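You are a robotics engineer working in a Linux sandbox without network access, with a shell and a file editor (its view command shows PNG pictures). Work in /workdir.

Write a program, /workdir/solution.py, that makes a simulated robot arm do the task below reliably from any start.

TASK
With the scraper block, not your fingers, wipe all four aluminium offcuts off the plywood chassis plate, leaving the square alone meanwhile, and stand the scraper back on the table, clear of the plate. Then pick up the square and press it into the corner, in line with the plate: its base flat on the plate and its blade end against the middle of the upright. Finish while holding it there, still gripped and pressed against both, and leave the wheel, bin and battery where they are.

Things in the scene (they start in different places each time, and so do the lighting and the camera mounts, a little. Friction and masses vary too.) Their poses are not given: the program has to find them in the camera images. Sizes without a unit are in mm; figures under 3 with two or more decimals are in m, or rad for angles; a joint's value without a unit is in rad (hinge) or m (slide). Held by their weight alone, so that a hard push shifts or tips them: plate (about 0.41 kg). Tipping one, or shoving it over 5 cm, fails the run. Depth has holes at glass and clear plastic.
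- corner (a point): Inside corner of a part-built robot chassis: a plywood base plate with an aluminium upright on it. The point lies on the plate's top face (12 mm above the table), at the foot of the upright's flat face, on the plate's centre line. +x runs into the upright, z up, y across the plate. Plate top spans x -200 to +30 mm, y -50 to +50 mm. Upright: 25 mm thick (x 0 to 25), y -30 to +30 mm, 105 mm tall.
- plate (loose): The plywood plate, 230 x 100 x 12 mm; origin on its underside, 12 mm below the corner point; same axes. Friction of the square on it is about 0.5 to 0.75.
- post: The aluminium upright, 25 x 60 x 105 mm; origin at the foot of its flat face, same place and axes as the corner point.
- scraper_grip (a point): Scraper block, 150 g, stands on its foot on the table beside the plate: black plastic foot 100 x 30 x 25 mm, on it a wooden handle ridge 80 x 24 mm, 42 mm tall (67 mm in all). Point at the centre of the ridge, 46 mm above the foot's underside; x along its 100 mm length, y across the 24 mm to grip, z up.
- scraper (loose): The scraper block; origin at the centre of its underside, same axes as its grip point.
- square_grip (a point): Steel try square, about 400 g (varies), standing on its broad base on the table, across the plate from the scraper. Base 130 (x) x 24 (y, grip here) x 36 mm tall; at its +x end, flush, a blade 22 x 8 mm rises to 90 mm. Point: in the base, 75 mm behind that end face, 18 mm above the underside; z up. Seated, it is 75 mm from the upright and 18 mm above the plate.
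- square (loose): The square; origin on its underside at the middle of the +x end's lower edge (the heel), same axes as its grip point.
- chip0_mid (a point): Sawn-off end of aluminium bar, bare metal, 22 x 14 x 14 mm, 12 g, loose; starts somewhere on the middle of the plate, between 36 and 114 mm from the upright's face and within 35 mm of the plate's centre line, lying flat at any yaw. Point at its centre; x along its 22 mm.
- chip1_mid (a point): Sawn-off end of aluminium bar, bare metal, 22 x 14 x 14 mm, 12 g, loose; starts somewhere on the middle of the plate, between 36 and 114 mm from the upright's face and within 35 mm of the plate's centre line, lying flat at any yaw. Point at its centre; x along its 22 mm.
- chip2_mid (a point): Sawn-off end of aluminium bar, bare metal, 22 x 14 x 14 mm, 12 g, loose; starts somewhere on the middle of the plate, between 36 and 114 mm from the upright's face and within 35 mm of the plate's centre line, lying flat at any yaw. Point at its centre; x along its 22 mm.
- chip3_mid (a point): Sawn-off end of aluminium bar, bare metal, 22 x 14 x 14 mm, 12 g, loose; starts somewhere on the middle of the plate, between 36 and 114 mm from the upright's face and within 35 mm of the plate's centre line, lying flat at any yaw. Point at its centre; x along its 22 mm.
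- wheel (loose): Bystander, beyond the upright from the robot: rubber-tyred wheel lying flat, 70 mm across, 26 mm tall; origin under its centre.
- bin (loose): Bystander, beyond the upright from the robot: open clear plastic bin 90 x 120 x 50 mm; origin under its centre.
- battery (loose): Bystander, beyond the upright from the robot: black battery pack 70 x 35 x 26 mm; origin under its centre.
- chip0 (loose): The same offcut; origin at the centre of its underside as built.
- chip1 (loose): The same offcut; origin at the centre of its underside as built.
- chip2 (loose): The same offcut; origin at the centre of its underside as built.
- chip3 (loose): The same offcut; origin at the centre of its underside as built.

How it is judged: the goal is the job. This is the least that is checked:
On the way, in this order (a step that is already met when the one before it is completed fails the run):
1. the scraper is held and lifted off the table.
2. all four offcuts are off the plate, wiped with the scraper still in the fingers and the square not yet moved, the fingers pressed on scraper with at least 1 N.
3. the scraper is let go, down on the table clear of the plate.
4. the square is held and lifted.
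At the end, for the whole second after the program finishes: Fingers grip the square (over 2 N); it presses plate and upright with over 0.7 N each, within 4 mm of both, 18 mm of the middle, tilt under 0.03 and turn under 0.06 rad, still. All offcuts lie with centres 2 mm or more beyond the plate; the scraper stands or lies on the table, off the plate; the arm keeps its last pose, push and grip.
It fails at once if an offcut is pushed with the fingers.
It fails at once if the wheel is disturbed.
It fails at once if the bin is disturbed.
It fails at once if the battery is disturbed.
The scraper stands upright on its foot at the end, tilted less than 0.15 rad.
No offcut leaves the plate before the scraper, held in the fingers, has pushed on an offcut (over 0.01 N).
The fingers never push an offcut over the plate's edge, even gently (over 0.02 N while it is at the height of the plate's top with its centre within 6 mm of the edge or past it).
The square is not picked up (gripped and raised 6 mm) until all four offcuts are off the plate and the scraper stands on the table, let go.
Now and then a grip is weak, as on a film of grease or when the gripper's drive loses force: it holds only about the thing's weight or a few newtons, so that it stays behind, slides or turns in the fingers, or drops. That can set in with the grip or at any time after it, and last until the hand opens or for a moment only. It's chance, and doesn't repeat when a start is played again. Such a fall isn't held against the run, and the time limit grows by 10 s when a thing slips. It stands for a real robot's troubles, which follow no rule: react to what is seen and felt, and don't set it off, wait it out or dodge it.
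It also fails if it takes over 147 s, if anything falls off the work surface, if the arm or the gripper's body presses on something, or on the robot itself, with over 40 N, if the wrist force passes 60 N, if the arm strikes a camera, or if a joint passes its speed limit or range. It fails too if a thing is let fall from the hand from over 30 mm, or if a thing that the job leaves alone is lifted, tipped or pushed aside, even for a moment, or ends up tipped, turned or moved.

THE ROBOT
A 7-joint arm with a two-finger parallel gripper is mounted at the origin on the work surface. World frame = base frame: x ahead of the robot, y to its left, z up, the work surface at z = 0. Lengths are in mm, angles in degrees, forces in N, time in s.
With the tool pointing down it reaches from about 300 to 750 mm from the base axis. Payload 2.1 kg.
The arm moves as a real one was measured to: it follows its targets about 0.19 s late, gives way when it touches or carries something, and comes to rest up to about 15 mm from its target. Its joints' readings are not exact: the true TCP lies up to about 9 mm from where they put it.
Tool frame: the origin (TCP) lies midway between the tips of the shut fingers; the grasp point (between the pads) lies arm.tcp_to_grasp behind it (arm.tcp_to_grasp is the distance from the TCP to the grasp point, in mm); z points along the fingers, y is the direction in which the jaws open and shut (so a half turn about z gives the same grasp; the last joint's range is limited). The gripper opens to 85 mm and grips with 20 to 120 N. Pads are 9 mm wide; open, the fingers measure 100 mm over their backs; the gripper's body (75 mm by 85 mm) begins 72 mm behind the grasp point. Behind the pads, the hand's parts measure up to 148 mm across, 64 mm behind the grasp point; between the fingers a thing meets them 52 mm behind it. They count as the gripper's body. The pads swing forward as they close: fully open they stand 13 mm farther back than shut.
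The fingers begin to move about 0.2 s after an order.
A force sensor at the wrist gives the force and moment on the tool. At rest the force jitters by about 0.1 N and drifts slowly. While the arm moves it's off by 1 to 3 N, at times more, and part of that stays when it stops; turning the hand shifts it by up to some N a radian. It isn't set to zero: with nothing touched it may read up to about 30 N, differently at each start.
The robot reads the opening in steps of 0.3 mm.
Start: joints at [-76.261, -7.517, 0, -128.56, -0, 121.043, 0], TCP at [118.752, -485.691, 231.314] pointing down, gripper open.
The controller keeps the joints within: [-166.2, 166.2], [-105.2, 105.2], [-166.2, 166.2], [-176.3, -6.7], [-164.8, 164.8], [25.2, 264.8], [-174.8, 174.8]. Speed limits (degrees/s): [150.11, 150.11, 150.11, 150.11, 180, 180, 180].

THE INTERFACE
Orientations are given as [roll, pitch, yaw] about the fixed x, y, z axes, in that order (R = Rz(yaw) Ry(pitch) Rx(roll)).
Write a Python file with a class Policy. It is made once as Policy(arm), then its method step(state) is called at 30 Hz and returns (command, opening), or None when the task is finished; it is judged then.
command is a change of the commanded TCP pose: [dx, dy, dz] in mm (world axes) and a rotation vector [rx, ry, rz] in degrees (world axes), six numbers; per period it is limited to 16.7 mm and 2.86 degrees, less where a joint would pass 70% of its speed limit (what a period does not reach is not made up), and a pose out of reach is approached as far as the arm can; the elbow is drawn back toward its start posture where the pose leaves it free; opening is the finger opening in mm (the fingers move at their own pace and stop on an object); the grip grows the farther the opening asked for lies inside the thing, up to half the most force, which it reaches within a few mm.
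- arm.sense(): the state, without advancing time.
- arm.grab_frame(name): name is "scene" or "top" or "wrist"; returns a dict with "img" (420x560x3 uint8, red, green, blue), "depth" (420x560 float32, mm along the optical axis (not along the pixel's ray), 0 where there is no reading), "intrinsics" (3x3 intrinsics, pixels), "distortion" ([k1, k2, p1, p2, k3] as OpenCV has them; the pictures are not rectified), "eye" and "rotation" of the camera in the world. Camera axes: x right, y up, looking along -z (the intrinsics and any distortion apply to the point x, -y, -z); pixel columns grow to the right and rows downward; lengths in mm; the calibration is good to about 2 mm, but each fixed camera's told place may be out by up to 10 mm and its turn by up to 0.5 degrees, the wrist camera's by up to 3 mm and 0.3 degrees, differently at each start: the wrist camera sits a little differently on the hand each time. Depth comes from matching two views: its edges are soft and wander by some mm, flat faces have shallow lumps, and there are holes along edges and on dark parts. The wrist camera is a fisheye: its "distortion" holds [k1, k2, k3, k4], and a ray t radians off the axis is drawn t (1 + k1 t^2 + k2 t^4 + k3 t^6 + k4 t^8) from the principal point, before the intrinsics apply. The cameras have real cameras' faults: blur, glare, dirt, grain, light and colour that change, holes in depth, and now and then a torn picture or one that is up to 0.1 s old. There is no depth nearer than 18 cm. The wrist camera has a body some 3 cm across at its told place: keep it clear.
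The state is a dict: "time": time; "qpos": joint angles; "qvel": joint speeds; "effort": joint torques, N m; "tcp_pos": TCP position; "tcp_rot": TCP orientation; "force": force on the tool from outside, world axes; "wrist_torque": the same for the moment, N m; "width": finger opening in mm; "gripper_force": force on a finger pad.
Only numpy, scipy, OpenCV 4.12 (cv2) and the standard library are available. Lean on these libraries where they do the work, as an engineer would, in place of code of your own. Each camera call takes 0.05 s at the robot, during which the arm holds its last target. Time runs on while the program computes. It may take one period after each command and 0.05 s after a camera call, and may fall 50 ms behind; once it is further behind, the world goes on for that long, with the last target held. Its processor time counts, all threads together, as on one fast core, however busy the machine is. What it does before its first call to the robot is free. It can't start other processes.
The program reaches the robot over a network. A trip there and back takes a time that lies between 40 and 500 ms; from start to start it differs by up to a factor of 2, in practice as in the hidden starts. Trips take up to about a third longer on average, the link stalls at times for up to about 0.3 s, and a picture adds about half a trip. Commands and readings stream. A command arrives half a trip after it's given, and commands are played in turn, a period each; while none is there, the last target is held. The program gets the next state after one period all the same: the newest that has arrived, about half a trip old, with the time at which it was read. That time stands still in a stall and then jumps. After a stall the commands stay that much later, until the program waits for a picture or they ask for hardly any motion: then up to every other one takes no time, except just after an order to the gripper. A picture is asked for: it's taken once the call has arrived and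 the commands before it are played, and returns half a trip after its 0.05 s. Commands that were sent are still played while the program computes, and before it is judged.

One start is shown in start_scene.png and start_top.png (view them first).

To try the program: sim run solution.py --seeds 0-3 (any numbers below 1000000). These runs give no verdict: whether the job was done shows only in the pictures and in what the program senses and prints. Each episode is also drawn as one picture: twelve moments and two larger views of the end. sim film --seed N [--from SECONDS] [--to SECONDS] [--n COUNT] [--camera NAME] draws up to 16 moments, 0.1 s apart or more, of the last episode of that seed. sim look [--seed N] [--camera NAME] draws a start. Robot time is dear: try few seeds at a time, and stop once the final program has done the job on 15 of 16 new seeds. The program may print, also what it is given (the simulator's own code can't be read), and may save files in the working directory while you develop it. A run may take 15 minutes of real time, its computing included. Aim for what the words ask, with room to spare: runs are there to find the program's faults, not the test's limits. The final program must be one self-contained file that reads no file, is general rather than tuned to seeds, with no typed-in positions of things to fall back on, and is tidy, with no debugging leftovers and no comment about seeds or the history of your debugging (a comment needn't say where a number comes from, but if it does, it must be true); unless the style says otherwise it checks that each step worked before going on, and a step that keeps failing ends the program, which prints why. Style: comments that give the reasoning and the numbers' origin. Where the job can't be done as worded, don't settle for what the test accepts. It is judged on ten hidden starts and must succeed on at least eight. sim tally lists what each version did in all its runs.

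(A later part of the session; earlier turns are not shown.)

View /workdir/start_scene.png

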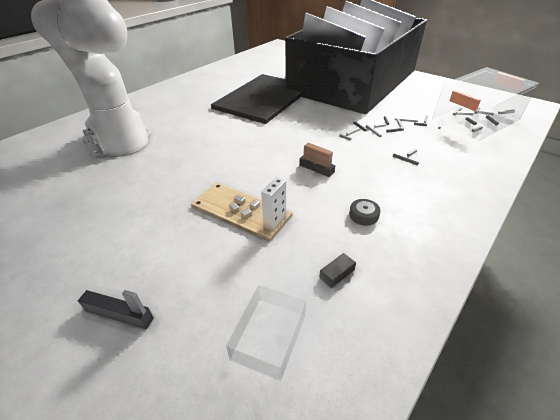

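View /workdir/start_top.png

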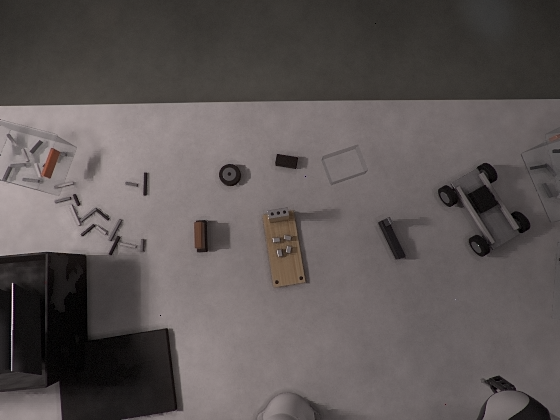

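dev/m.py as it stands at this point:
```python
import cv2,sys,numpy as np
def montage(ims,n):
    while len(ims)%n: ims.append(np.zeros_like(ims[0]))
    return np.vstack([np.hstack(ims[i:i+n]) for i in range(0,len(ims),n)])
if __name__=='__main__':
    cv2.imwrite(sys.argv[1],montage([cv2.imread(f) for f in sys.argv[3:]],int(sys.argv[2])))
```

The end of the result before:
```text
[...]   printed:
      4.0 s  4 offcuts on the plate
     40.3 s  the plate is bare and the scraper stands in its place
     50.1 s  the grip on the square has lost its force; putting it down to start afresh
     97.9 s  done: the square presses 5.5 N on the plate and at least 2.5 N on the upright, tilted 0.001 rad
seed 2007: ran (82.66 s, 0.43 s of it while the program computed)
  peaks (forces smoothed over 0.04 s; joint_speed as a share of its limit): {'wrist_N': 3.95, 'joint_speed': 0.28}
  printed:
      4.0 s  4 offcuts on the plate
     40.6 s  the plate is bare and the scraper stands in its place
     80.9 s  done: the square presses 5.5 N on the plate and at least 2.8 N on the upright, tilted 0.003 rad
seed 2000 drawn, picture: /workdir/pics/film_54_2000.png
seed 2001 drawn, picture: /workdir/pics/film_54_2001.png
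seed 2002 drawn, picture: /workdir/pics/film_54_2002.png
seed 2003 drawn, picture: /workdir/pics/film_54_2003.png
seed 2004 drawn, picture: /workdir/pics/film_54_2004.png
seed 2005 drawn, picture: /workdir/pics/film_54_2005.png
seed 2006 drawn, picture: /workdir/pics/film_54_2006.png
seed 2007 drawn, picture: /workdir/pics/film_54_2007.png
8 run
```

```bash
cd /workdir; cat > dev/ends.py <<'E'
import cv2,sys,numpy as np
from m import montage
ims=[]
for f in sys.argv[1:]:
    im=cv2.imread(f);w=im[-450:,:600][:400,110:450].copy();t=cv2.resize(im[-450:,600:][120:350,160:460],(522,400));cv2.putText(w,f[-8:-4],(5,390),0,.8,(0,255,255),2);ims.append(np.hstack([w,t]))
cv2.imwrite('/workdir/pics/m.png',montage(ims,2))
E
python3 dev/ends.py pics/film_54_200?.png; sim look --seed 2002 --camera scene;  sim film --seed 2002 --from 3.5 --to 42 --n 16 --camera wrist
```

View /workdir/pics/m.png

```text
picture: /workdir/pics/look_7.png
picture: /workdir/pics/part_1_2002.png
```

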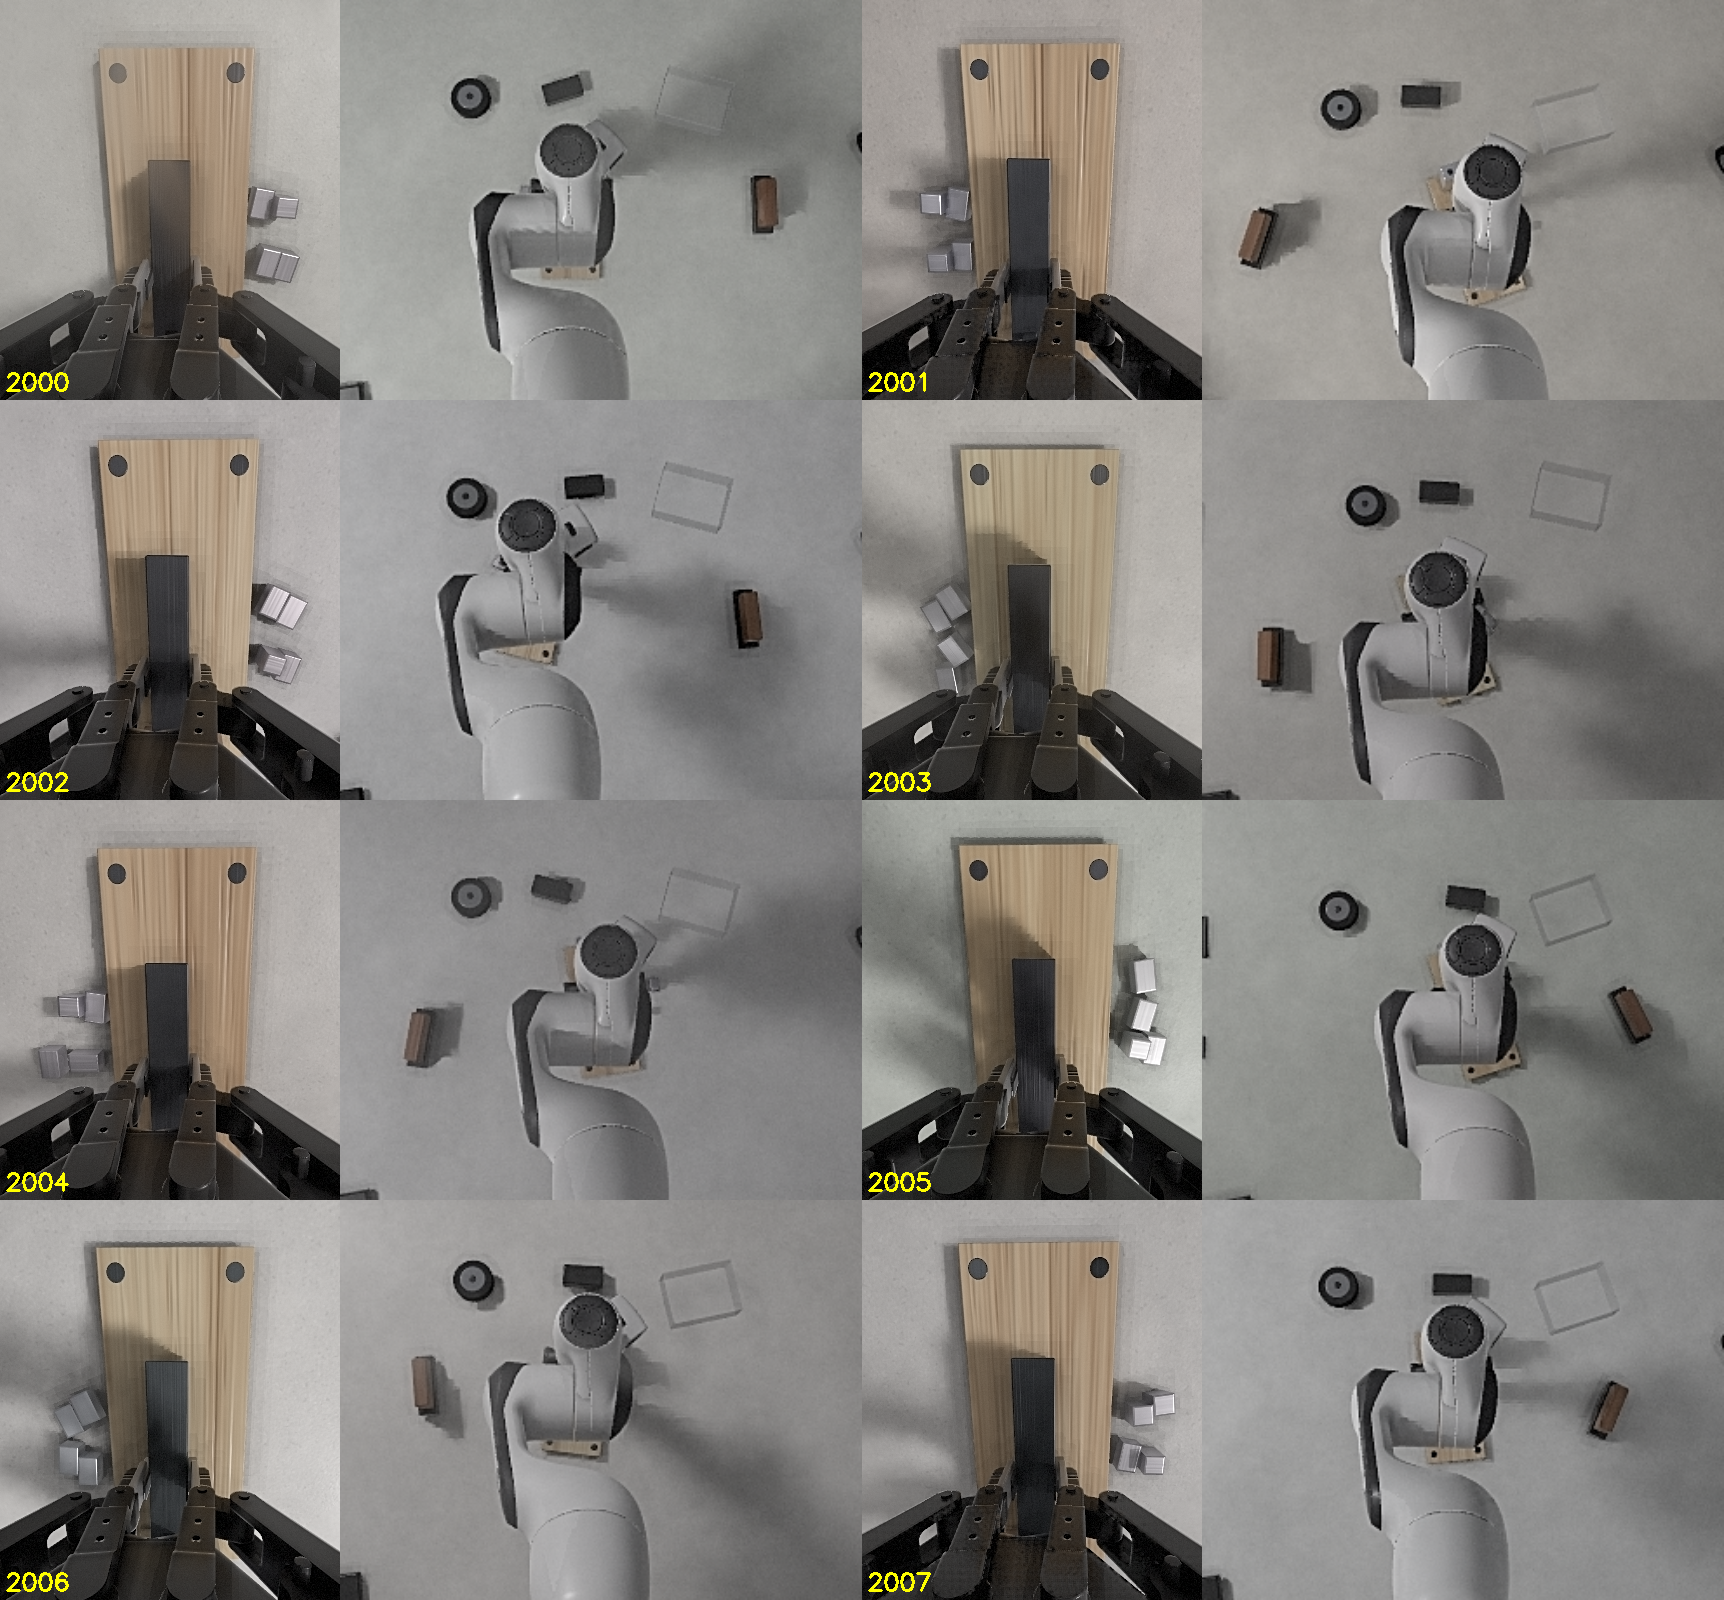

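View /workdir/pics/part_1_2002.png

```bash
cd /workdir; sim run solution.py --seeds 2008-2015 | grep -v drawn; python3 dev/ends.py $(ls pics/film_*_200[89].png pics/film_*_201?.png)
```

View /workdir/pics/m.png

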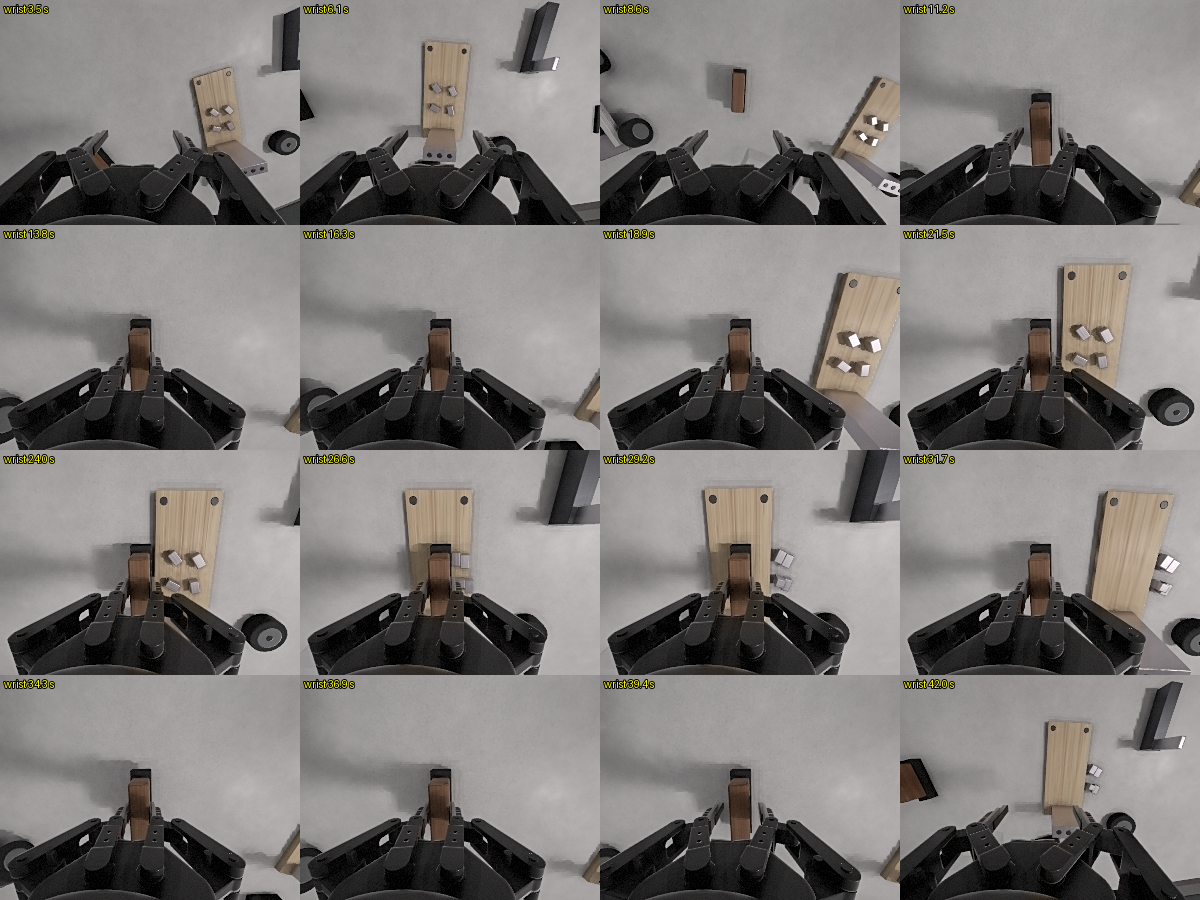

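```text
seed 2008: ran (89.03 s, 0.45 s of it while the program computed)
  peaks (forces smoothed over 0.04 s; joint_speed as a share of its limit): {'wrist_N': 7.52, 'joint_speed': 0.29}
  printed:
      4.1 s  4 offcuts on the plate
     41.2 s  the plate is bare and the scraper stands in its place
     87.2 s  done: the square presses 5.9 N on the plate and at least 2.4 N on the upright, tilted 0.004 rad
seed 2009: ran (84.13 s, 0.44 s of it while the program computed)
  peaks (forces smoothed over 0.04 s; joint_speed as a share of its limit): {'wrist_N': 6.4, 'joint_speed': 0.27}
  printed:
      3.8 s  4 offcuts on the plate
     39.9 s  the plate is bare and the scraper stands in its place
     82.5 s  done: the square presses 5.7 N on the plate and at least 2.8 N on the upright, tilted 0.000 rad
seed 2010: ran (84.78 s, 0.44 s of it while the program computed)
  peaks (forces smoothed over 0.04 s; joint_speed as a share of its limit): {'wrist_N': 7.15, 'joint_speed': 0.32}
  printed:
      3.9 s  4 offcuts on the plate
     41.1 s  the plate is bare and the scraper stands in its place
     83.0 s  done: the square presses 5.7 N on the plate and at least 2.1 N on the upright, tilted 0.000 rad
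seed 2011: ran (83.23 s, 0.45 s of it while the program computed)
  peaks (forces smoothed over 0.04 s; joint_speed as a share of its limit): {'wrist_N': 5.72, 'joint_speed': 0.3}
  printed:
      3.8 s  4 offcuts on the plate
     40.7 s  the plate is bare and the scraper stands in its place
     81.6 s  done: the square presses 5.6 N on the plate and at least 2.3 N on the upright, tilted 0.001 rad
seed 2012: ran (86.4 s, 0.42 s of it while the program computed)
  peaks (forces smoothed over 0.04 s; joint_speed as a share of its limit): {'wrist_N': 5.01, 'joint_speed': 0.31}
  printed:
      3.7 s  4 offcuts on the plate
     40.1 s  the plate is bare and the scraper stands in its place
     84.6 s  done: the square presses 5.8 N on the plate and at least 2.2 N on the upright, tilted 0.002 rad
seed 2013: ran (85.87 s, 0.42 s of it while the program computed)
  peaks (forces smoothed over 0.04 s; joint_speed as a share of its limit): {'wrist_N': 7.92, 'joint_speed': 0.31}
  printed:
      3.7 s  4 offcuts on the plate
     39.0 s  the plate is bare and the scraper stands in its place
     84.1 s  done: the square presses 5.6 N on the plate and at least 2.2 N on the upright, tilted 0.002 rad
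seed 2014: ran (80.84 s, 0.4 s of it while the program computed)
  peaks (forces smoothed over 0.04 s; joint_speed as a share of its limit): {'wrist_N': 5.06, 'joint_speed': 0.29}
  printed:
      3.8 s  4 offcuts on the plate
     38.8 s  the plate is bare and the scraper stands in its place
     79.2 s  done: the square presses 5.6 N on the plate and at least 2.5 N on the upright, tilted 0.001 rad
seed 2015: ran (124.98 s, 0.42 s of it while the program computed)
  peaks (forces smoothed over 0.04 s; joint_speed as a share of its limit): {'wrist_N': 6.97, 'joint_speed': 0.27}
  printed:
      3.7 s  4 offcuts on the plate
     38.8 s  the plate is bare and the scraper stands in its place
     70.9 s  the square meets the plate too soon, so it has shifted in the fingers; putting it down to start afresh
     86.4 s  the square stayed behind; putting it down to start afresh
    123.4 s  done: the square presses 5.6 N on the plate and at least 2.3 N on the upright, tilted 0.002 rad
8 run
```

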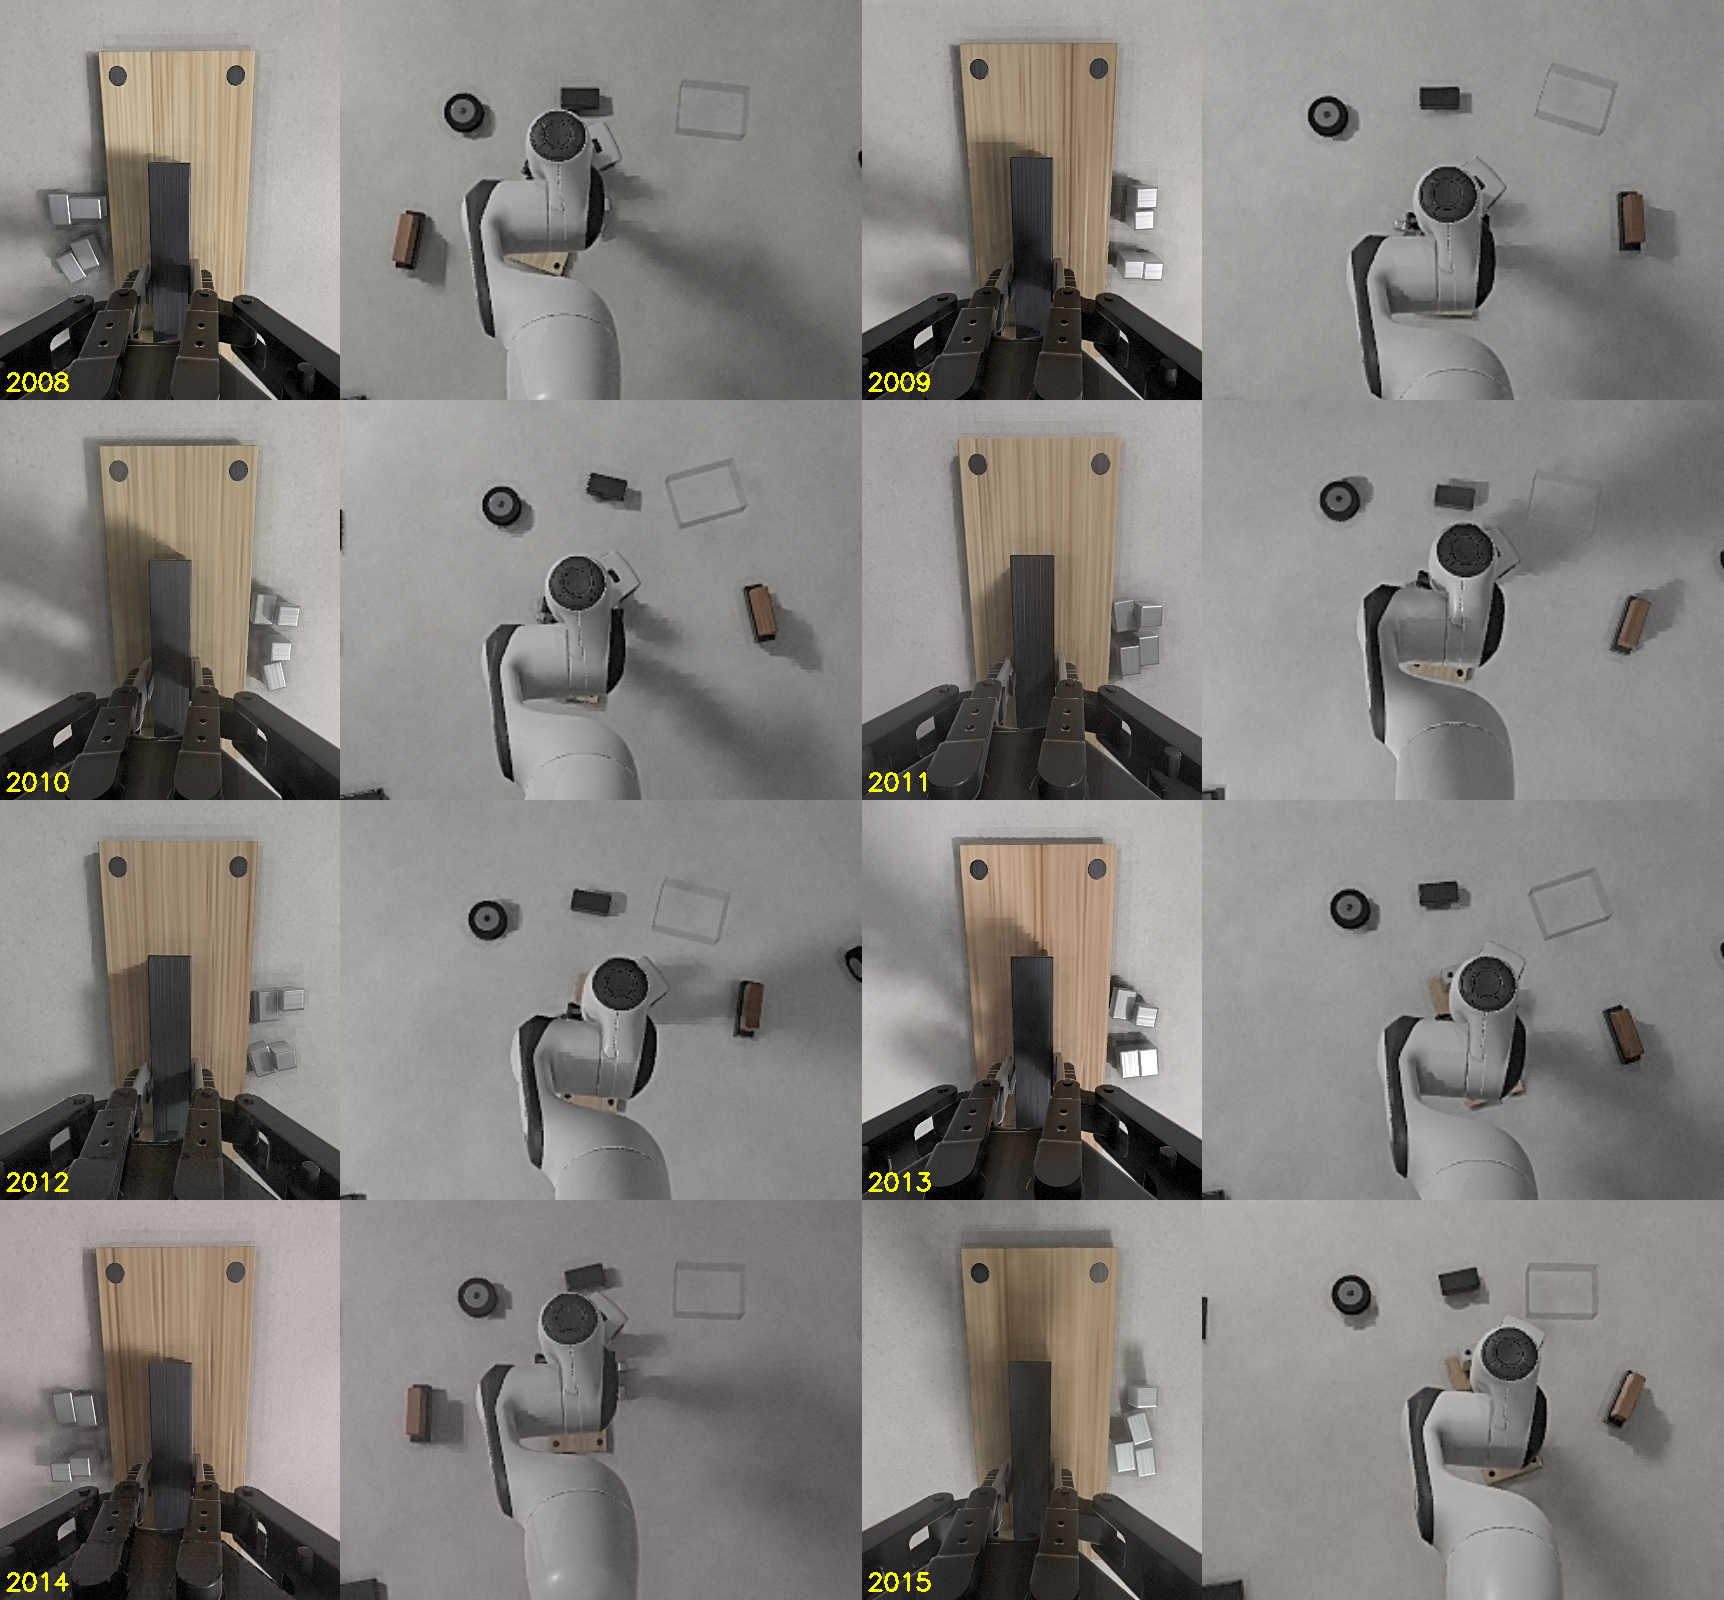

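```bash
cd /workdir; sim film --seed 2015 --from 64 --to 90 --n 16 --camera wrist; sim tally | tail -20; grep -nE "print\(|dbg|seed|open\(|import" solution.py; python3 - <<'E'
import ast,re
s=open('/workdir/solution.py').read();t=ast.parse(s)
names=[n.name for n in ast.walk(t) if isinstance(n,(ast.FunctionDef,ast.ClassDef))]+re.findall(r'^([A-Z_]+) =',s,re.M)
print([n for n in names if len(re.findall(r'\b'+n+r'\b',s))<2],len(s.splitlines()))
E
```

View /workdir/pics/part_2_2015.png

```text
picture: /workdir/pics/part_2_2015.png
versions 1-3: 3 runs
version 4, dev/logged.py: 1 runs, on seeds 3; peak wrist force 5 N, highest fall 0 mm, largest shift of a thing to be left alone 0 mm
version 5, dev/logged.py: 1 runs, on seeds 3; peak wrist force 8 N, highest fall 2 mm, largest shift of a thing to be left alone 0 mm
version 6, dev/logged.py: 1 runs, on seeds 3; peak wrist force 5 N, highest fall 1 mm, largest shift of a thing to be left alone 0 mm
version 7, dev/logged.py: 4 runs, on seeds 4-7; peak wrist force 5 N, highest fall 1 mm, largest shift of a thing to be left alone 0 mm
version 8, dev/logged.py: 1 runs, on seeds 6; peak wrist force 5 N, highest fall 1 mm, largest shift of a thing to be left alone 0 mm
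version 9, dev/cap1.py: 30 runs, on seeds 100-129; peak wrist force 0 N, highest fall 0 mm, largest shift of a thing to be left alone 0 mm
version 10, dev/inj_8.py: 1 runs, on seeds 8; peak wrist force 7 N, highest fall 2 mm, largest shift of a thing to be left alone 0 mm
version 11, dev/inj_9.py: 1 runs, on seeds 9; peak wrist force 7 N, highest fall 14 mm, largest shift of a thing to be left alone 0 mm
version 12, dev/inj_11.py: 1 runs, on seeds 11; peak wrist force 5 N, highest fall 1 mm, largest shift of a thing to be left alone 0 mm
version 13, dev/inj_10.py: 1 runs, on seeds 10; peak wrist force 5 N, highest fall 11 mm, largest shift of a thing to be left alone 0 mm
version 14, dev/inj_12.py: 1 runs, on seeds 12; peak wrist force 17 N, highest fall 2 mm, largest shift of a thing to be left alone 0 mm
version 15, solution.py as it stands: 16 runs, on seeds 2000-2015; peak wrist force 8 N, highest fall 2 mm, largest shift of a thing to be left alone 0 mm
7:from collections import deque
8:from dataclasses import dataclass
10:import cv2
11:import numpy as np
12:from scipy import ndimage
13:from scipy.optimize import least_squares
14:from scipy.spatial.transform import Rotation
450:        print(f"{self.servo.state['time']:5.1f} s  {text}")
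['Policy', '__mul__'] 836
```

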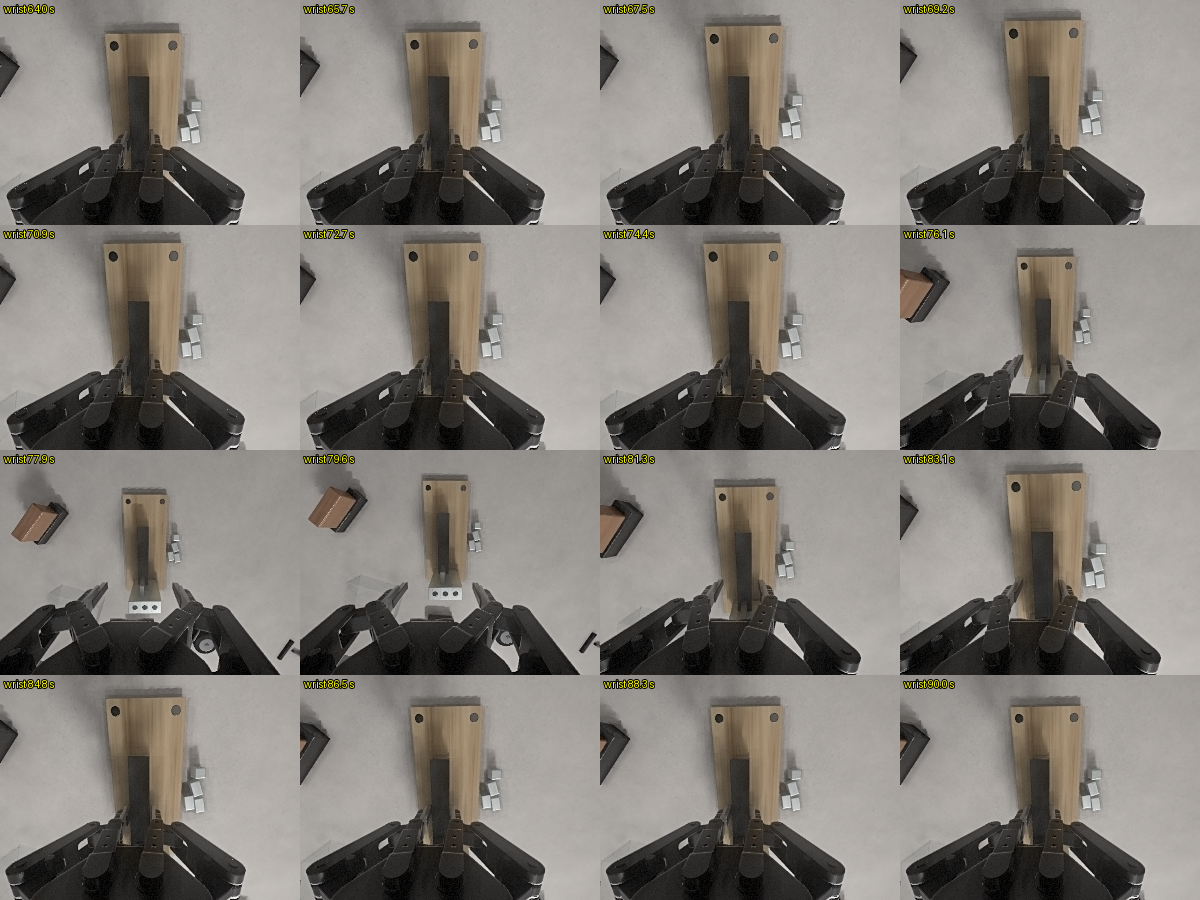

